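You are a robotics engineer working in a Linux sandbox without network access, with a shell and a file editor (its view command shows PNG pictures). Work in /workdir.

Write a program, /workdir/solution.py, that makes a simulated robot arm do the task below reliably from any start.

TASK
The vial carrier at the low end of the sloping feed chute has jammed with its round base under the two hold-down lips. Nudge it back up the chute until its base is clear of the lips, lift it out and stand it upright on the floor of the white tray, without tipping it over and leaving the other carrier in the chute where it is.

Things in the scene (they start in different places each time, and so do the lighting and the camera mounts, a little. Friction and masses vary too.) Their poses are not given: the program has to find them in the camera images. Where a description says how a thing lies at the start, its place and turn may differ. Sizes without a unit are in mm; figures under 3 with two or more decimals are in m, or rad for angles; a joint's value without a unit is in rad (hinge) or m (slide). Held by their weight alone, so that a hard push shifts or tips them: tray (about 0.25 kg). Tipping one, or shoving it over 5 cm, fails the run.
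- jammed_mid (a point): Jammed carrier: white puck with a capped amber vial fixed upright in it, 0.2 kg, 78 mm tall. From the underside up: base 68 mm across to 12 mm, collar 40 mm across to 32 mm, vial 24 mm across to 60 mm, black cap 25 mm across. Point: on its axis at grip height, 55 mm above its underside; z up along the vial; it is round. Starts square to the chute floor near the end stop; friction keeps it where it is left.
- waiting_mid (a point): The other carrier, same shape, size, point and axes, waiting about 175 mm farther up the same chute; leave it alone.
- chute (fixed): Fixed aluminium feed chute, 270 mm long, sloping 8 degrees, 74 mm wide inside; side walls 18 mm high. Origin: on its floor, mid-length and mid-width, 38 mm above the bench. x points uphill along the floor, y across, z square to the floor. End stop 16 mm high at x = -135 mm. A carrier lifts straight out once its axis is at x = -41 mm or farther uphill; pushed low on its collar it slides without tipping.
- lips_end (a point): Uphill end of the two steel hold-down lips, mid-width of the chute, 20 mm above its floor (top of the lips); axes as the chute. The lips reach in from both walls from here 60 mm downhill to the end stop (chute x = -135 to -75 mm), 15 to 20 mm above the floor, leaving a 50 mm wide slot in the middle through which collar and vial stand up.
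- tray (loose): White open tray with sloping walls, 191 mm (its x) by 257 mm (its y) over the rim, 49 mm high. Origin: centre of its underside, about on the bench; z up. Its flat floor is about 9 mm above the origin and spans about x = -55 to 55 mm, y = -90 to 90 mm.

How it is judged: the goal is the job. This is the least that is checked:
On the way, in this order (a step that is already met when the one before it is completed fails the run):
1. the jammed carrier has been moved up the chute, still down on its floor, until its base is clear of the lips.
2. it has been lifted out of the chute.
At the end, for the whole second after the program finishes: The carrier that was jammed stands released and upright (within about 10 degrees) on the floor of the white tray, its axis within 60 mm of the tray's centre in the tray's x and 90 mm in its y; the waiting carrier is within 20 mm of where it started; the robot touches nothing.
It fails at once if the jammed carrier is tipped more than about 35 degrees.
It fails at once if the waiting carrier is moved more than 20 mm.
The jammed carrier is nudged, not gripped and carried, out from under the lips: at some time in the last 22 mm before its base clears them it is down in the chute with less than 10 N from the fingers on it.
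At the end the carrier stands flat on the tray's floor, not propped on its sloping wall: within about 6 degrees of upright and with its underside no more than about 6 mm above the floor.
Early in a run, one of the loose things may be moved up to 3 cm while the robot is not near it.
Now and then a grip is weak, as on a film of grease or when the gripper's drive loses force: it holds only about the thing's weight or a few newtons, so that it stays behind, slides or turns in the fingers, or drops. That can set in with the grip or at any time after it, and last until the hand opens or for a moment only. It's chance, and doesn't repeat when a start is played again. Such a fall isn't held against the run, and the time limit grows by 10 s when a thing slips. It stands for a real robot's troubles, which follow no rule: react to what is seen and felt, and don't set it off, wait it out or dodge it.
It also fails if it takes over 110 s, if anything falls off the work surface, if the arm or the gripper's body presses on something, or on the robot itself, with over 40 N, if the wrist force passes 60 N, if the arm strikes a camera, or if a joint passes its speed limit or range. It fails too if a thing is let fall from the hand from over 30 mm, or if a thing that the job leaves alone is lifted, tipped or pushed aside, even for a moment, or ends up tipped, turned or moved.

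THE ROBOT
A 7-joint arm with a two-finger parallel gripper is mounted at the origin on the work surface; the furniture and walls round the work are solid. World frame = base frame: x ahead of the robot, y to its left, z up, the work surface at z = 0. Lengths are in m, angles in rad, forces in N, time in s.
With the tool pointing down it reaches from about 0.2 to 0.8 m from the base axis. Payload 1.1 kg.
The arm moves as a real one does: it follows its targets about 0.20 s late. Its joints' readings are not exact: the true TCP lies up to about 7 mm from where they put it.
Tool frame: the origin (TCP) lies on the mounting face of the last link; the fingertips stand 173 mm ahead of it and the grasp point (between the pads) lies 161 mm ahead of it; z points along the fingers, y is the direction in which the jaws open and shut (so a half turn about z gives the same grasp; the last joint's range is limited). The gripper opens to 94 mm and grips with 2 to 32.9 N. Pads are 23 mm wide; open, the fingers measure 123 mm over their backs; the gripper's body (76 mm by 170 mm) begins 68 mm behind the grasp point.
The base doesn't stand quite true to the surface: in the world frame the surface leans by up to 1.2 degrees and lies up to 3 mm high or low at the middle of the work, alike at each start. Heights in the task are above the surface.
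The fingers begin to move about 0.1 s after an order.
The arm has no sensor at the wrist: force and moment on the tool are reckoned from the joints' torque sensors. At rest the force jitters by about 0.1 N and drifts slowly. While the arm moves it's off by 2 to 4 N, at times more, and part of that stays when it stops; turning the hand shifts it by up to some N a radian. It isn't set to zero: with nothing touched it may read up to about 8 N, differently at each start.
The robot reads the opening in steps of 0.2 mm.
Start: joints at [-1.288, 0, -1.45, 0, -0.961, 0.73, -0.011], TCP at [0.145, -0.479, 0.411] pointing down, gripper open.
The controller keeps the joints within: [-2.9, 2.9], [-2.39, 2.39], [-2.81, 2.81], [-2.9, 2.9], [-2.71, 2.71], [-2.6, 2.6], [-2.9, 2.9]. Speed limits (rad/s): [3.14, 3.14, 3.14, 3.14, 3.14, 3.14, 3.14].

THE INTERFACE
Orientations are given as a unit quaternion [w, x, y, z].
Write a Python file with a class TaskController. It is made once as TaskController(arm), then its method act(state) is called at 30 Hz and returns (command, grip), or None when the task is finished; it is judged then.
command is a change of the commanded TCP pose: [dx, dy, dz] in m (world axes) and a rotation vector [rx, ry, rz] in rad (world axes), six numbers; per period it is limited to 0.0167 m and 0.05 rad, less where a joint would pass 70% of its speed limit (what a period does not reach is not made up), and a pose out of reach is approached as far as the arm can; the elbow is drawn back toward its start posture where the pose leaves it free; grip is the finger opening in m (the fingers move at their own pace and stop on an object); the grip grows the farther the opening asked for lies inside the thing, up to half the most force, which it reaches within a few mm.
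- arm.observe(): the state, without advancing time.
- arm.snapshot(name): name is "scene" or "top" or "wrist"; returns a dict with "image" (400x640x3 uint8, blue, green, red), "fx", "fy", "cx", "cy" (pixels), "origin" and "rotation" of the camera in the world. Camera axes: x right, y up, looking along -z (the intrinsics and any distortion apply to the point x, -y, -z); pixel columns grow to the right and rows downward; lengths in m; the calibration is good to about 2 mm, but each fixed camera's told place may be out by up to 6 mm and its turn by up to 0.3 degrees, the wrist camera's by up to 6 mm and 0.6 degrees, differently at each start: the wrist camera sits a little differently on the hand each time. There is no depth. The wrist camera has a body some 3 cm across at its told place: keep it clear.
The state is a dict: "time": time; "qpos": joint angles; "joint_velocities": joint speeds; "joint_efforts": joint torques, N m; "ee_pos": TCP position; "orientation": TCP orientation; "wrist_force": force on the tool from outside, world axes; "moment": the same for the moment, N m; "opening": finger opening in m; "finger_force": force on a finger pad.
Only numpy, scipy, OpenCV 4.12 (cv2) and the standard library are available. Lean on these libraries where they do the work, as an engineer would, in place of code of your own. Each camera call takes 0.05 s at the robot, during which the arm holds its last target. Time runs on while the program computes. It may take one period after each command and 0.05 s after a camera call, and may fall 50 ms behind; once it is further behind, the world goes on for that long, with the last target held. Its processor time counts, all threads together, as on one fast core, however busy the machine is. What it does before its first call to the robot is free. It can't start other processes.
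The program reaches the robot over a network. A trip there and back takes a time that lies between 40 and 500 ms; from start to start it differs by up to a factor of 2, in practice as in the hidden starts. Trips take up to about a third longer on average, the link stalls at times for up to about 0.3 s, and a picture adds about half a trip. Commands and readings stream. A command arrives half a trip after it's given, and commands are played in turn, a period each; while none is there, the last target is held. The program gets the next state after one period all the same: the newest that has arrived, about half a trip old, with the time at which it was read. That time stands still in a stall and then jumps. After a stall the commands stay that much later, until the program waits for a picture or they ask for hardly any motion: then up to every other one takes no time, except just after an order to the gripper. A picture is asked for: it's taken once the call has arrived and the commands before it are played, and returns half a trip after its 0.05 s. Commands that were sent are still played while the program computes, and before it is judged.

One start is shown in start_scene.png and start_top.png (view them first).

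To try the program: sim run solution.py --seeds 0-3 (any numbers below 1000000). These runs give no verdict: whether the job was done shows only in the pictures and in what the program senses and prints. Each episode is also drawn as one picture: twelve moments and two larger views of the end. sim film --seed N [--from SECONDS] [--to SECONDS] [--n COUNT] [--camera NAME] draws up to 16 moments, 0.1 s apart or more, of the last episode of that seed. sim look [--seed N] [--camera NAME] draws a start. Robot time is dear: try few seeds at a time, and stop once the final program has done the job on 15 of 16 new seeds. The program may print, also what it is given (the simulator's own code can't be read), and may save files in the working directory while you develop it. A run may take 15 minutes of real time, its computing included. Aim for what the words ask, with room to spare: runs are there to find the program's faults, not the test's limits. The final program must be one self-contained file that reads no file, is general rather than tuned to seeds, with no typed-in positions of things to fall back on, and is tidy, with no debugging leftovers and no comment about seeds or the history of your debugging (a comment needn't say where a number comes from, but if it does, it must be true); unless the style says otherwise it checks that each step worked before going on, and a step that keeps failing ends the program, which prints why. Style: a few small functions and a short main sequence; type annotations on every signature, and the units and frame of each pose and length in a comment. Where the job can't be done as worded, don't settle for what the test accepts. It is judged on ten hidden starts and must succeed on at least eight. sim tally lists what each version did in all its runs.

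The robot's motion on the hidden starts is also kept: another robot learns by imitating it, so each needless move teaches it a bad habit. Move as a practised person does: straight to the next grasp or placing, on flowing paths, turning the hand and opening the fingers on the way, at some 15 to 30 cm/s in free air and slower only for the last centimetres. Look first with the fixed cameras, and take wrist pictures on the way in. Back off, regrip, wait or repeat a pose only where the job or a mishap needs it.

View /workdir/start_scene.png

View /workdir/start_top.png

```bash
cd /workdir; ls -la; sim --help; sim run --help; sim look --help; sim film --help; nproc; python3 -c "import numpy,scipy,cv2;print(numpy.__version__,scipy.__version__,cv2.__version__)"
```

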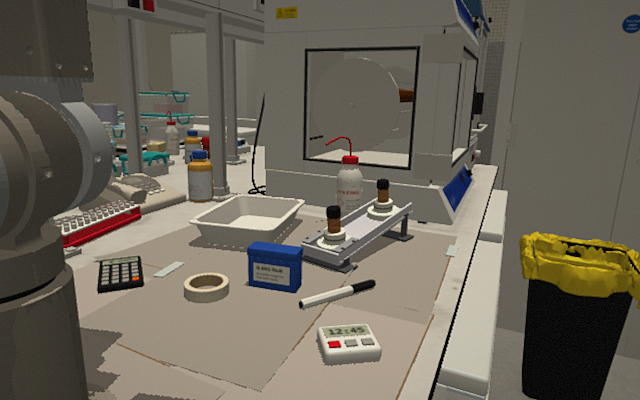

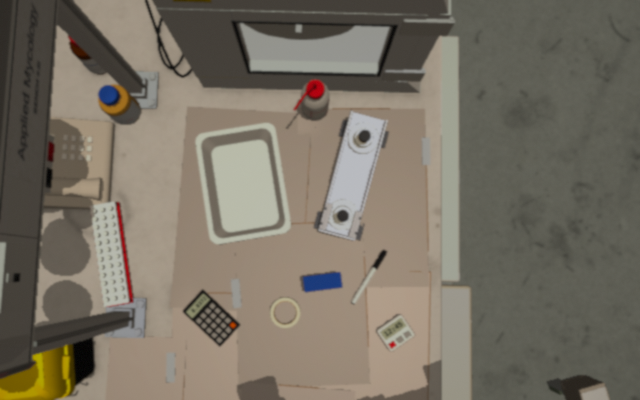

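```text
total 676
drwxr-xr-x  3 agent agent   4096 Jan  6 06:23 .
drwxr-xr-x 23 root  root    4096 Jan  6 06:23 ..
drwxr-xr-x  2 agent agent   4096 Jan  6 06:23 pics
-rw-r--r--  1 agent agent 406061 Jan  1  1970 start_scene.png
-rw-r--r--  1 agent agent 267833 Jan  1  1970 start_top.png
usage: sim [-h] {run,look,film,tally} ...

positional arguments:
  {run,look,film,tally}

options:
  -h, --help            show this help message and exit
usage: sim run [-h] [--seeds SEEDS] [--film] program

positional arguments:
  program

options:
  -h, --help     show this help message and exit
  --seeds SEEDS
  --film
usage: sim look [-h] [--seed SEED] [--camera CAMERA]

options:
  -h, --help       show this help message and exit
  --seed SEED
  --camera CAMERA
usage: sim film [-h] [--seed SEED] [--from START] [--to STOP] [--n N]
                [--camera CAMERA]

options:
  -h, --help       show this help message and exit
  --seed SEED
  --from START
  --to STOP
  --n N
  --camera CAMERA
4
2.3.5 1.16.1 4.12.0
```

```bash
cd /workdir; for s in 1 2 3; do sim look --seed $s; done; sim look --seed 1 --camera wrist; ls pics; sim tally
```

```text
picture: /workdir/pics/look_1.png
picture: /workdir/pics/look_2.png
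picture: /workdir/pics/look_3.png
picture: /workdir/pics/look_4.png
look_1.png
look_2.png
look_3.png
look_4.png
no runs yet
```

View /workdir/pics/look_1.png

View /workdir/pics/look_2.png

View /workdir/pics/look_4.png

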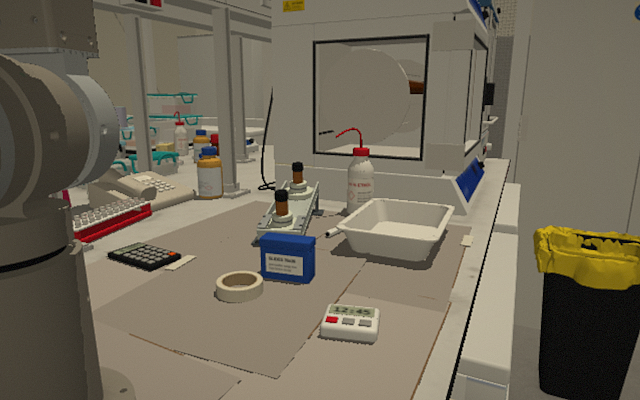

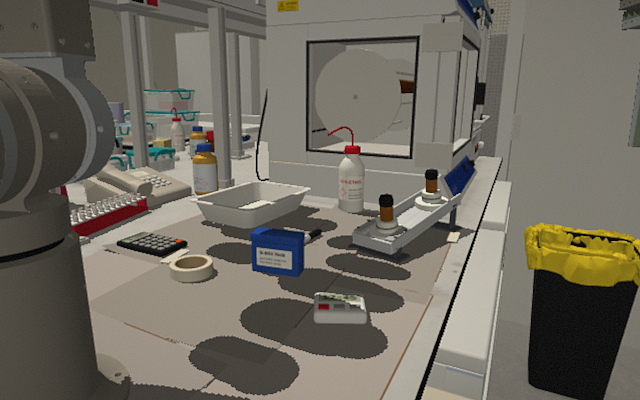

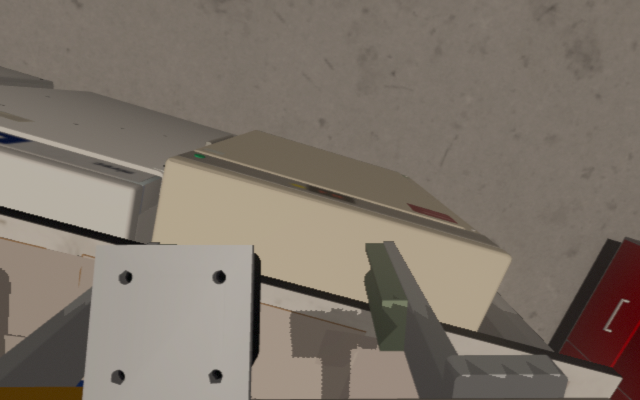

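```bash
cd /workdir; mkdir -p data; cat > probe.py <<'E'
import pickle, numpy as np, glob
class TaskController:
    def __init__(s, arm):
        s.arm=arm
    def act(s, st):
        d={n:s.arm.snapshot(n) for n in ("top","scene","wrist")}
        d['state']=st
        k=len(glob.glob('/workdir/data/p_*.pkl'))
        import time
        pickle.dump(d,open(f'/workdir/data/p_{time.time():.3f}.pkl','wb'))
        print(st)
        for n in ("top","scene","wrist"): print(n,{k:v for k,v in d[n].items() if k!='image'})
        print(s.arm.observe()['time'])
        return None
E
sim run probe.py --seeds 0-1; ls data pics
```

```text
seed 0: ran (2.48 s)
  peaks (forces smoothed over 0.04 s; joint_speed as a share of its limit): {'wrist_N': 0.01, 'joint_speed': 0.0}
  printed:
    {'time': 0.0, 'qpos': array([-1.28750427e+00,  9.63350214e-04, -1.45150686e+00,  9.60804838e-05,
           -9.61325587e-01,  7.29588894e-01, -1.04800534e-02]), 'joint_velocities': array([-0.00289321, -0.0012952 , -0.00224005, -0.00027663,  0.00054551,
            0.00380014,  0.0002179 ]), 'joint_efforts': array([ -1.50747756, -22.24043893,  18.74112622,  -1.80545577,
             2.52261695,  -0.58628343,  -0.09111886]), 'ee_pos': array([ 0.1447847 , -0.4784379 ,  0.41028968]), 'orientation': array([-6.85022735e-04,  5.95996520e-01,  8.02986515e-01,  5.79540254e-04]), 'wrist_force': array([ 2.20899831,  2.77968579, -4.5624557 ]), 'moment': array([ 0.47682422, -0.59499404, -0.13338463]), 'finger_force': 0.0, 'opening': 0.09392500000000001}
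    top {'fx': 613.926538957314, 'fy': 613.926538957314, 'cx': 311.22240730742607, 'cy': 201.43894505623595, 'origin': array([3.92498093e-01, 1.30144932e-03, 1.39522667e+00]), 'rotation': array([ 0.70620142,  0.05106414, -0.04115665, -0.70496676])}
    scene {'fx': 427.574681404723, 'fy': 427.574681404723, 'cx': 311.14875725650535, 'cy': 194.871096854881, 'origin': array([-0.18886146, -0.37492777,  0.27003875]), 'rotation': array([ 0.65324054,  0.53943954, -0.31739376, -0.42607862])}
    wrist {'fx': 328.43724582685235, 'fy': 328.43724582685235, 'cx': 322.7234079713378, 'cy': 196.48583635836735, 'origin': array([ 0.14544434, -0.55807103,  0.38936919]), 'rotation': array([-0.14458931,  0.02105601, -0.14033854,  0.97926282])}
    1.0417
seed 1: ran (2.5 s)
  peaks (forces smoothed over 0.04 s; joint_speed as a share of its limit): {'wrist_N': 0.01, 'joint_speed': 0.0}
  printed:
    {'time': 0.0, 'qpos': array([-1.28749143e+00,  9.75116836e-04, -1.45152476e+00,  8.33003345e-05,
           -9.61321960e-01,  7.29622855e-01, -1.05054313e-02]), 'joint_velocities': array([-0.00249275, -0.00027817,  0.00298475,  0.00209248,  0.00088927,
            0.00172143,  0.00100247]), 'joint_efforts': array([  0.35918876, -20.9221253 ,  15.66242136,  -0.12206759,
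             0.58569386,   0.61368455,   0.03571351]), 'ee_pos': array([ 0.14478679, -0.4784324 ,  0.41027523]), 'orientation': array([-7.12756829e-04,  5.95981770e-01,  8.02997428e-01,  5.92623238e-04]), 'wrist_force': array([ 0.00891965, -3.69519992, -1.20469264]), 'moment': array([-0.19140508, -0.00981483,  0.00239259]), 'finger_force': 0.0, 'opening': 0.09392500000000001}
    top {'fx': 613.926538957314, 'fy': 613.926538957314, 'cx': 311.22240730742607, 'cy': 201.43894505623595, 'origin': array([ 0.3922828 , -0.0093168 ,  1.39057379]), 'rotation': array([-0.69907994, -0.04099927,  0.03376877,  0.713068  ])}
    scene {'fx': 427.574681404723, 'fy': 427.574681404723, 'cx': 311.14875725650535, 'cy': 194.871096854881, 'origin': array([-0.17269561, -0.35658774,  0.27302868]), 'rotation': array([ 0.66052942,  0.53374336, -0.32363076, -0.41723141])}
    wrist {'fx': 328.43724582685235, 'fy': 328.43724582685235, 'cx': 322.7234079713378, 'cy': 196.48583635836735, 'origin': array([ 0.14544909, -0.55806998,  0.38936662]), 'rotation': array([-0.14458939,  0.02105603, -0.14033867,  0.97926279])}
    1.05
2 run
data:
p_1799216645.207.pkl
p_1799216645.614.pkl

pics:
look_1.png
look_2.png
look_3.png
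look_4.png
```

```bash
cd /workdir; sed -i '/print/d' probe.py; sim run probe.py --seeds 2-13 | grep -c ran; cat > mont.py <<'E'
import pickle,glob,cv2,numpy as np
fs=sorted(glob.glob('data/p_*.pkl'))
D=[pickle.load(open(f,'rb')) for f in fs]
t=[cv2.resize(d['top']['image'][40:340,140:500],None,fx=1.3,fy=1.3,interpolation=cv2.INTER_CUBIC) for d in D]
t+= [t[0]*0]*(16-len(t))
cv2.imwrite('pics/m_top.png',np.vstack([np.hstack(t[i:i+4]) for i in range(0,16,4)]))
t=[cv2.resize(d['scene']['image'][120:330,150:510],None,fx=1.3,fy=1.3,interpolation=cv2.INTER_CUBIC) for d in D]
t+= [t[0]*0]*(16-len(t))
cv2.imwrite('pics/m_scene.png',np.vstack([np.hstack(t[i:i+4]) for i in range(0,16,4)]))
E
python3 mont.py
```

View /workdir/pics/m_top.png

View /workdir/pics/m_scene.png

```text
12
```

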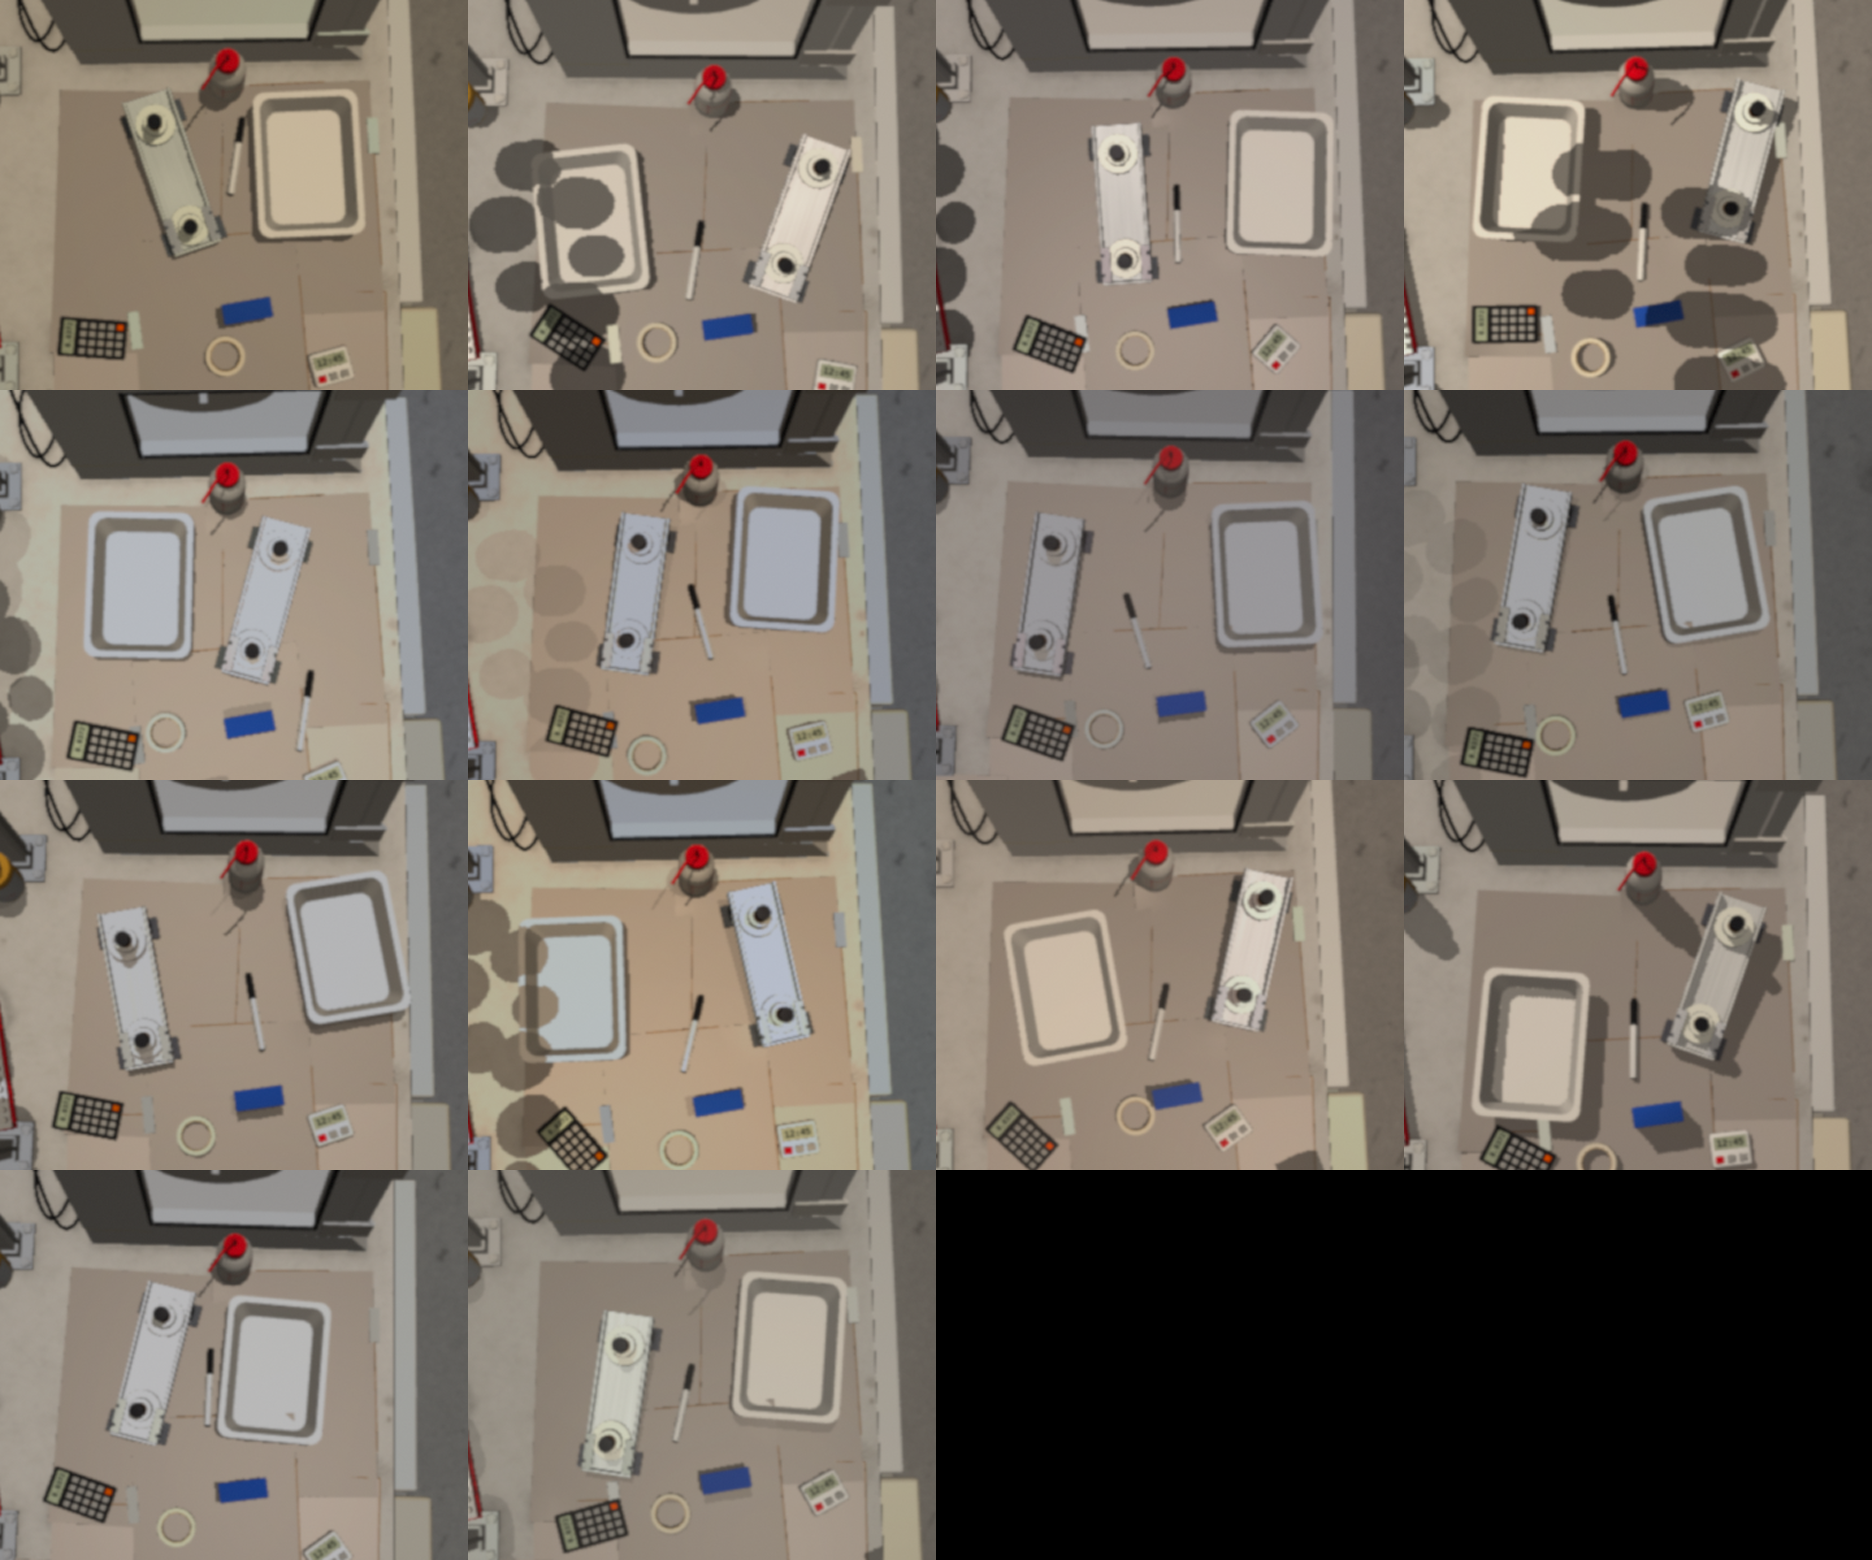

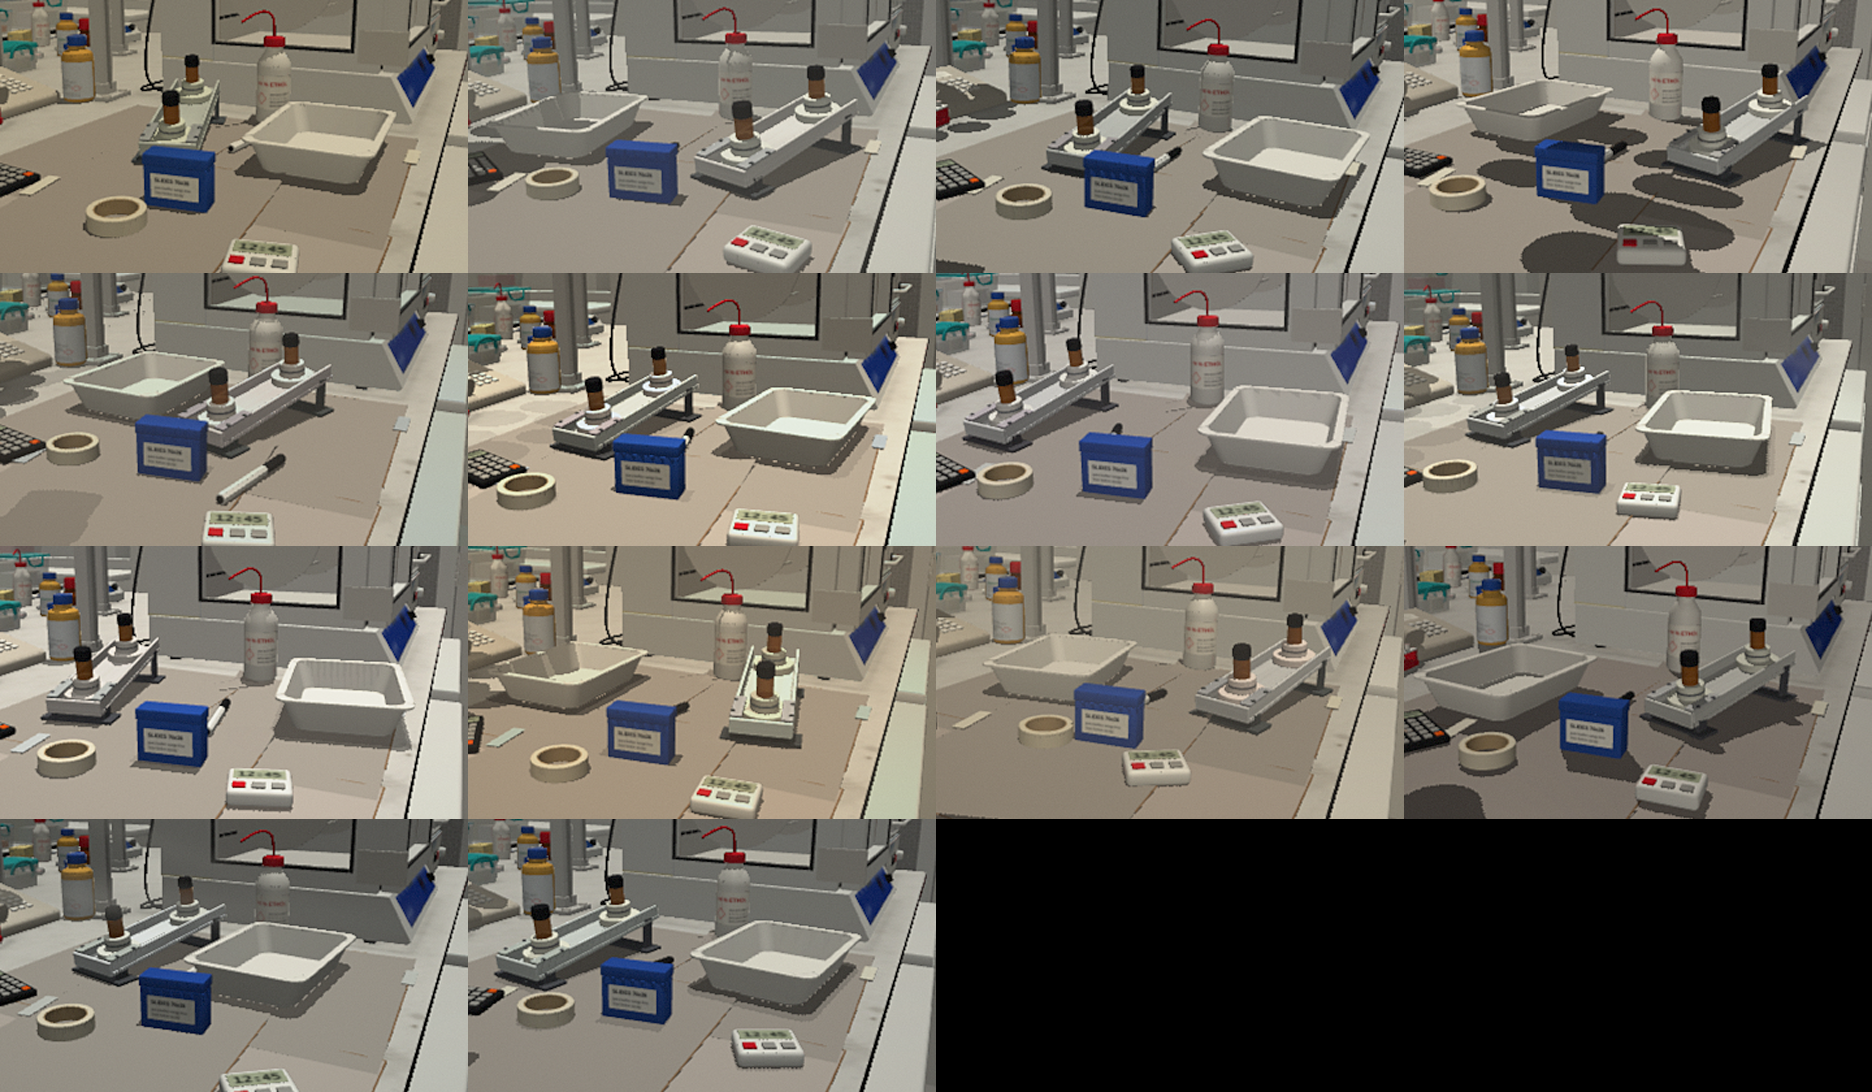

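```bash
cd /workdir; cat > c1.py <<'E'
import pickle,glob,cv2,numpy as np,time
from scipy.spatial.transform import Rotation as Rot
from scipy import ndimage as ndi
class View:
    def __init__(s,shot):
        s.image=shot['image']; s.f=np.array([shot['fx'],shot['fy']]); s.c=np.array([shot['cx'],shot['cy']])
        s.origin=np.array(shot['origin']); s.R=Rot.from_quat(shot['rotation'],scalar_first=True).as_matrix()*[1,-1,-1]
    def project(s,P):
        q=(P-s.origin)@s.R; return q[...,:2]/q[...,2:]*s.f+s.c
    def at_height(s,uv,z):
        uv=np.asarray(uv,float); d=np.concatenate([(uv-s.c)/s.f,np.ones(uv.shape[:-1]+(1,))],-1)@s.R.T
        return s.origin+d*((np.asarray(z)-s.origin[2])/d[...,2])[...,None]
def sample(im,uv):
    return ndi.map_coordinates(im,[uv[...,1],uv[...,0]],order=1,mode='nearest')
def find_vials(top,scene):
    g=np.log(cv2.cvtColor(top.image,cv2.COLOR_BGR2GRAY).astype(np.float32)+10)
    spot=cv2.GaussianBlur(g,(0,0),7)-cv2.GaussianBlur(g,(0,0),3)
    v,u=np.nonzero((spot==cv2.dilate(spot,np.ones((9,9))))&(spot>0.12))
    b,gg,r=cv2.split(cv2.GaussianBlur(scene.image,(0,0),1.5).astype(np.float32))
    amber=np.clip((r-b)/(r+b+20)-0.15,0,0.35)*((gg>b)&(r>gg)&(gg>0.35*r))
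    lg=np.log(np.maximum(r,np.maximum(b,gg))+10)
    zs=np.arange(0.05,0.16,0.002)
    out=[]
    for uu,vv in zip(u,v):
        P=top.at_height(np.array([uu,vv]),zs)
        if not 0.2<np.hypot(*P[25,:2])<0.85: continue
        best=(0,None)
        for du in (-6,-3,0,3,6):
            a=sample(amber,scene.project(P-[0,0,0.030])+[du,0]); 
            c=scene.project(P-[0,0,0.006])+[du,0]
            a2=sample(amber,scene.project(P-[0,0,0.020])+[du,0]);a3=sample(amber,scene.project(P-[0,0,0.038])+[du,0])
            d=sample(lg,scene.project(P-[0,0,0.030])+[du,0])-sample(lg,c)
            sc=((a+a2+a3)/3-sample(amber,c))*np.clip(d,0,1)
            k=sc.argmax()
            if sc[k]>best[0]: best=(sc[k],P[k])
        if best[1] is not None: out.append((best[0]*spot[vv,uu],best[0],spot[vv,uu],best[1]))
    out.sort(key=lambda t:-t[0]); return out
if __name__=='__main__':
  np.set_printoptions(precision=3,suppress=True,linewidth=200)
  for f in sorted(glob.glob('data/p_*.pkl')):
    d=pickle.load(open(f,'rb')); t=time.time()
    o=find_vials(View(d['top']),View(d['scene']))
    print(' | '.join(f'{a:.3f} {b:.2f} {c:.2f} {p}' for a,b,c,p in o[:3]), round(np.linalg.norm((o[0][3]-o[1][3])),3), round(time.time()-t,3))
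  d=pickle.load(open(sorted(glob.glob('data/p_*.pkl'))[4],'rb'))
  cv2.imwrite('pics/z.png',np.hstack([cv2.resize(d['top']['image'][100:300,180:400],None,fx=4,fy=4,interpolation=cv2.INTER_CUBIC),cv2.resize(d['scene']['image'][120:320,180:420],None,fx=4,fy=4,interpolation=cv2.INTER_CUBIC)]))
  w=View(d['wrist']);st=d['state'];R=Rot.from_quat(st['orientation'],scalar_first=True).as_matrix()
  print(R.T@(w.origin-st['ee_pos']),R.T@w.R)
  t=View(d['top']); print(t.at_height([140+228/1.3,40+85/1.3],0.17))
E
python3 c1.py
```

View /workdir/pics/z.png

```text
0.262 0.35 0.75 [0.504 0.056 0.098] | 0.259 0.34 0.77 [0.671 0.111 0.128] | 0.114 0.33 0.34 [0.687 0.168 0.05 ] 0.178 0.084
0.088 0.11 0.79 [ 0.631 -0.192  0.122] | 0.068 0.09 0.78 [ 0.472 -0.134  0.098] | 0.018 0.08 0.22 [ 0.426 -0.159  0.114] 0.17 0.091
0.157 0.28 0.56 [0.459 0.064 0.1  ] | 0.138 0.25 0.56 [0.635 0.074 0.126] | 0.045 0.23 0.19 [0.729 0.359 0.144] 0.178 0.099
0.265 0.35 0.76 [ 0.706 -0.214  0.118] | 0.264 0.35 0.75 [ 0.545 -0.166  0.092] | 0.105 0.33 0.32 [ 0.612 -0.232  0.138] 0.17 0.115
0.100 0.15 0.66 [ 0.643 -0.097  0.124] | 0.087 0.13 0.66 [ 0.481 -0.047  0.1  ] | 0.037 0.16 0.23 [0.692 0.364 0.148] 0.171 0.081
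0.155 0.25 0.61 [0.488 0.113 0.104] | 0.134 0.23 0.57 [0.646 0.088 0.128] | 0.083 0.30 0.28 [0.698 0.39  0.144] 0.162 0.074
0.170 0.33 0.52 [0.467 0.195 0.11 ] | 0.116 0.23 0.49 [0.626 0.174 0.134] | 0.051 0.20 0.26 [0.427 0.144 0.126] 0.162 0.091
0.066 0.10 0.64 [0.675 0.126 0.124] | 0.058 0.09 0.67 [0.507 0.158 0.1  ] | 0.044 0.18 0.24 [0.701 0.393 0.144] 0.172 0.089
0.231 0.33 0.70 [0.469 0.155 0.104] | 0.204 0.31 0.67 [0.634 0.188 0.13 ] | 0.061 0.27 0.22 [0.737 0.367 0.146] 0.17 0.082
0.102 0.16 0.62 [ 0.674 -0.124  0.126] | 0.101 0.16 0.65 [ 0.51  -0.156  0.1  ] | 0.042 0.21 0.20 [0.727 0.363 0.148] 0.169 0.093
0.090 0.14 0.66 [ 0.692 -0.194  0.126] | 0.062 0.11 0.55 [ 0.533 -0.153  0.102] | 0.026 0.12 0.23 [ 0.648 -0.132  0.072] 0.166 0.071
0.281 0.35 0.80 [ 0.67  -0.167  0.12 ] | 0.265 0.35 0.76 [ 0.507 -0.113  0.096] | 0.090 0.35 0.26 [ 0.464 -0.141  0.112] 0.174 0.098
0.045 0.17 0.26 [0.699 0.396 0.146] | 0.023 0.03 0.76 [0.497 0.143 0.098] | 0.010 0.03 0.28 [0.456 0.098 0.106] 0.327 0.083
0.140 0.25 0.56 [0.438 0.154 0.104] | 0.129 0.24 0.54 [0.595 0.126 0.128] | 0.048 0.20 0.24 [0.399 0.104 0.12 ] 0.162 0.082
[-0.076 -0.022  0.021] [[ 0.001  0.96   0.279]
 [-1.     0.001 -0.001]
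 [-0.001 -0.279  0.96 ]]
[ 0.754 -0.018  0.17 ]
```

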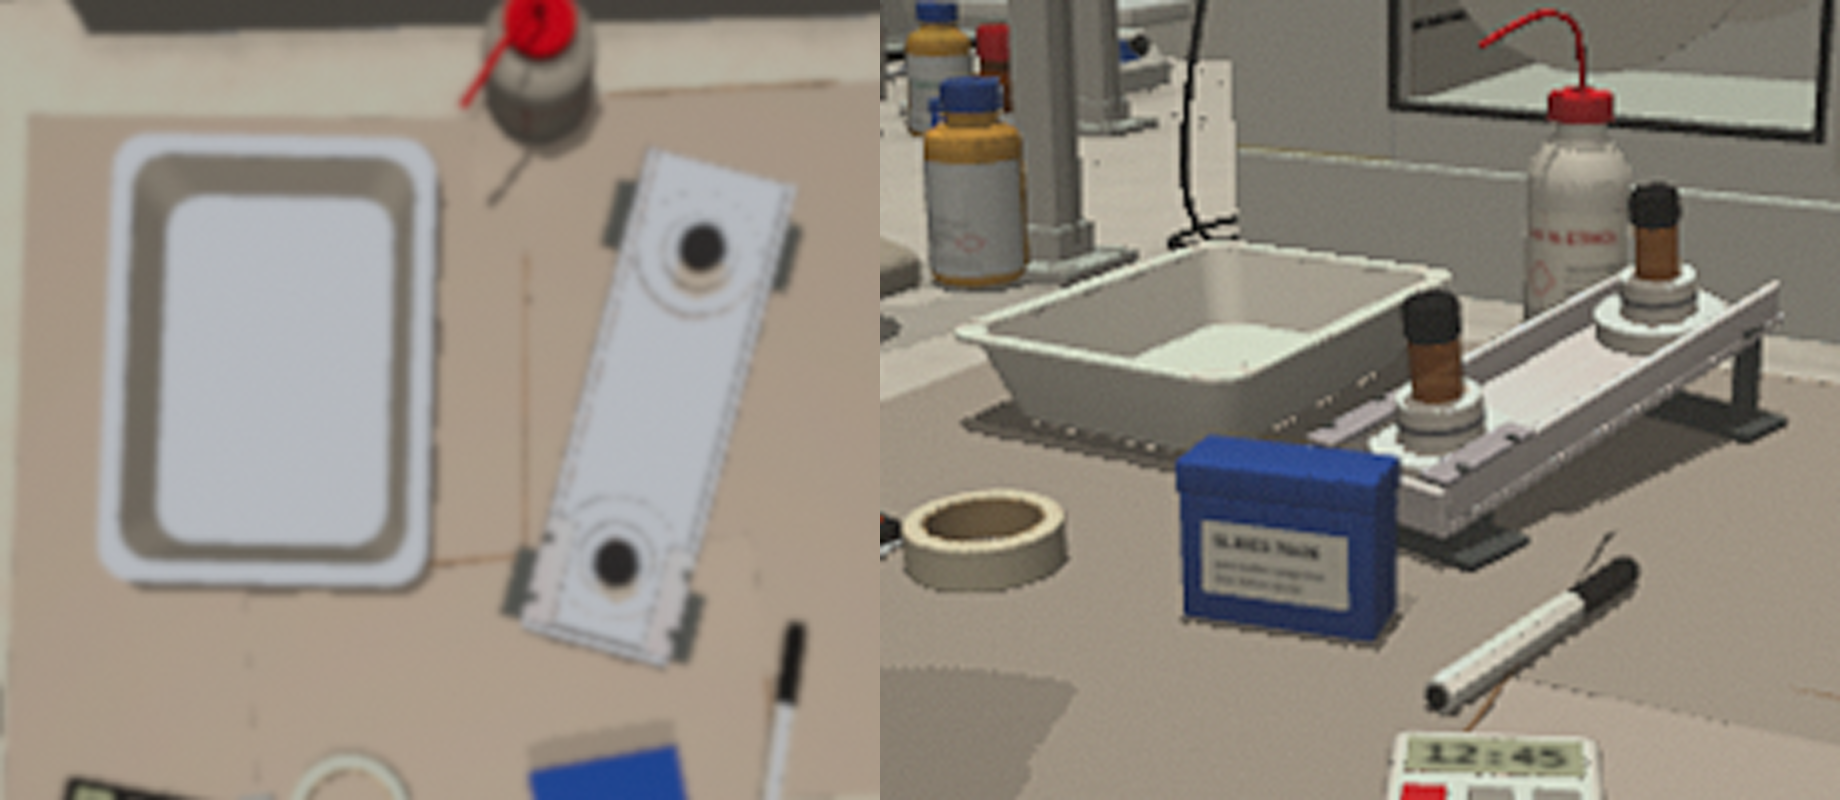

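```bash
cd /workdir; cat > c2.py <<'E'
from c1 import *
def loggray(im): return np.log(cv2.cvtColor(im,cv2.COLOR_BGR2GRAY).astype(np.float32)+10)
def find_tray(top):
    step=0.004; n=200
    g=loggray(top.image)
    best=(-1,)
    mid=top.at_height(top.c,0.049)
    for yaw in np.radians(np.arange(0,180,5)):
        ex=np.array([np.cos(yaw),np.sin(yaw),0]); ey=np.array([-ex[1],ex[0],0])
        o=mid-(ex+ey)*step*n/2
        cs=np.float32([[0,0],[n,0],[n,n],[0,n]])
        H=cv2.getPerspectiveTransform(cs,np.float32(top.project(o+step*(cs[:,:1]*ex+cs[:,1:]*ey))))
        f=cv2.warpPerspective(g,H,(n,n),flags=cv2.INTER_LINEAR|cv2.WARP_INVERSE_MAP)
        sides=[]
        for ax,half,length in ((1,22,50),(0,31,34)):
            for sg in (1,-1):
                ridge=np.clip(f-np.roll(f,3*sg,ax),-.1,.15)+np.clip(f-np.roll(f,-3*sg,ax),-.1,.15)
                sides.append(np.roll(cv2.blur(ridge,(1,length) if ax else (length,1)),-sg*half,ax))
        s=np.mean(sides,0)+np.min(sides,0)
        v,u=np.unravel_index(s.argmax(),s.shape)
        if s[v,u]>best[0]: best=(s[v,u],o+step*(u*ex+v*ey),yaw)
    return best
if __name__=='__main__':
  np.set_printoptions(precision=3,suppress=True,linewidth=200)
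  T=[]
  for f in sorted(glob.glob('data/p_*.pkl')):
    d=pickle.load(open(f,'rb')); t=time.process_time(); v=View(d['top'])
    b=find_tray(v); print(b,time.process_time()-t)
    ex=np.array([np.cos(b[2]),np.sin(b[2]),0]); ey=np.array([-ex[1],ex[0],0])
    X,Y=np.meshgrid(np.arange(-130,130),np.arange(-160,160))
    uv=v.project(b[1]+X[...,None]*ex/1000+Y[...,None]*ey/1000).astype(np.float32)
    T.append(cv2.remap(v.image,uv,None,cv2.INTER_CUBIC))
  cv2.imwrite('pics/z.png',np.vstack([np.hstack(T[:7]),np.hstack(T[7:14])]))
E
python3 c2.py
cat > probe2.py <<'E'
import sys; sys.path.insert(0,'/workdir')
E
cat c1.py | sed '/^if __name__/,$d' > probe2.py; sed '1d;/^if __name__/,$d' c2.py >> probe2.py
cat >> probe2.py <<'E'
class TaskController:
    def __init__(s,arm):
        s.arm=arm; s.gen=s.main(); s.log=[]; s.shots=[]
    def act(s,st):
        s.st=st
        r=next(s.gen,None)
        s.log.append((st,s.p.copy(),s.R.as_quat()))
        if r is None: pickle.dump((s.log,s.shots),open(f'/workdir/data/q_{time.time():.3f}.pkl','wb'))
        return r
    def shot(s,n):
        d=s.arm.snapshot(n); s.shots.append((n,d,s.arm.observe(),s.p.copy(),s.R.as_quat())); return View(d)
    def move(s,tip,R,T,grip):
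        p1=tip-R.apply([0,0,.173]); p0=s.p.copy(); R0=s.R; rv=(R*R0.inv()).as_rotvec(); n=int(T*30)
        for i in range(1,n+1):
            t=i/n; u=t**3*(10-15*t+6*t*t); p=p0+(p1-p0)*u; Rn=Rot.from_rotvec(rv*u)*R0
            c=np.r_[p-s.p,(Rn*s.R.inv()).as_rotvec()]; s.p=p; s.R=Rn
            yield c,grip
    def wait(s,T,g):
        for i in range(int(T*30)): yield np.zeros(6),g
    def main(s):
        s.p=np.array(s.st['ee_pos']); s.R=Rot.from_quat(s.st['orientation'],scalar_first=True)
        top=s.shot('top'); o=find_vials(top,s.shot('scene')); tr=find_tray(top)
        a,b=sorted([o[0][3],o[1][3]],key=lambda p:p[2]); yaw=np.arctan2(*(b-a)[1::-1])
        C=Rot.from_euler('ZY',[yaw,-np.radians(8)]); M=C.as_matrix()
        R=Rot.from_matrix(np.c_[M[:,1],M[:,0],-M[:,2]])
        yield from s.move(a+M[:,2]*.05,R,2.8,.07)
        s.shot('wrist')
        yield from s.wait(.5,.07)
        s.shot('wrist')
        yield from s.move(a+M[:,2]*.02,R,.6,.094)
        yield from s.wait(.4,.094)
        s.shot('wrist'); s.shot('top')
        R2=Rot.from_euler('Z',yaw)*Rot.from_matrix([[0,1,0],[1,0,0],[0,0,-1]])
        yield from s.move(tr[1]+[0,0,.075],R2,1.8,.024)
        yield from s.wait(.4,.024)
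        s.shot('wrist')
E
sim run probe2.py --seeds 3-4
```

View /workdir/pics/z.png

```text
(np.float32(0.46644294), array([ 0.615, -0.145,  0.049]), np.float64(1.5707963267948966)) 0.08536593599999986
(np.float32(0.40662742), array([0.554, 0.196, 0.049]), np.float64(1.6580627893946132)) 0.06253169400000003
(np.float32(0.39085498), array([ 0.595, -0.201,  0.049]), np.float64(1.4835298641951802)) 0.05471671099999997
(np.float32(0.49106193), array([0.632, 0.178, 0.049]), np.float64(1.4835298641951802)) 0.07094764600000003
(np.float32(0.19337638), array([0.606, 0.144, 0.049]), np.float64(1.4835298641951802)) 0.08294427800000004
(np.float32(0.26788443), array([ 0.657, -0.164,  0.049]), np.float64(1.4835298641951802)) 0.08844400200000013
(np.float32(0.35821116), array([ 0.599, -0.19 ,  0.049]), np.float64(1.6580627893946132)) 0.08646660499999981
(np.float32(0.47631523), array([ 0.606, -0.151,  0.049]), np.float64(1.7453292519943295)) 0.08280476700000006
(np.float32(0.46992865), array([ 0.64 , -0.194,  0.049]), np.float64(1.7453292519943295)) 0.07938189900000014
(np.float32(0.4156263), array([0.574, 0.205, 0.049]), np.float64(1.5707963267948966)) 0.08189581999999995
(np.float32(0.5251954), array([0.563, 0.152, 0.049]), np.float64(1.7453292519943295)) 0.07987941599999981
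(np.float32(0.5005767), array([0.479, 0.171, 0.049]), np.float64(1.4835298641951802)) 0.07072564099999967
(np.float32(0.33503938), array([ 0.582, -0.088,  0.049]), np.float64(1.4835298641951802)) 0.07801671800000021
(np.float32(0.5624631), array([ 0.597, -0.154,  0.049]), np.float64(1.4835298641951802)) 0.08438171000000017
seed 3: ran (10.5 s, 0.14 s of it while the program computed)
  peaks (forces smoothed over 0.04 s; joint_speed as a share of its limit): {'wrist_N': 0.62, 'joint_speed': 0.4}
seed 4: ran (11.52 s, 0.12 s of it while the program computed)
  peaks (forces smoothed over 0.04 s; joint_speed as a share of its limit): {'wrist_N': 0.63, 'joint_speed': 0.41}
seed 3 drawn, picture: /workdir/pics/film_16_3.png
seed 4 drawn, picture: /workdir/pics/film_16_4.png
2 run
```

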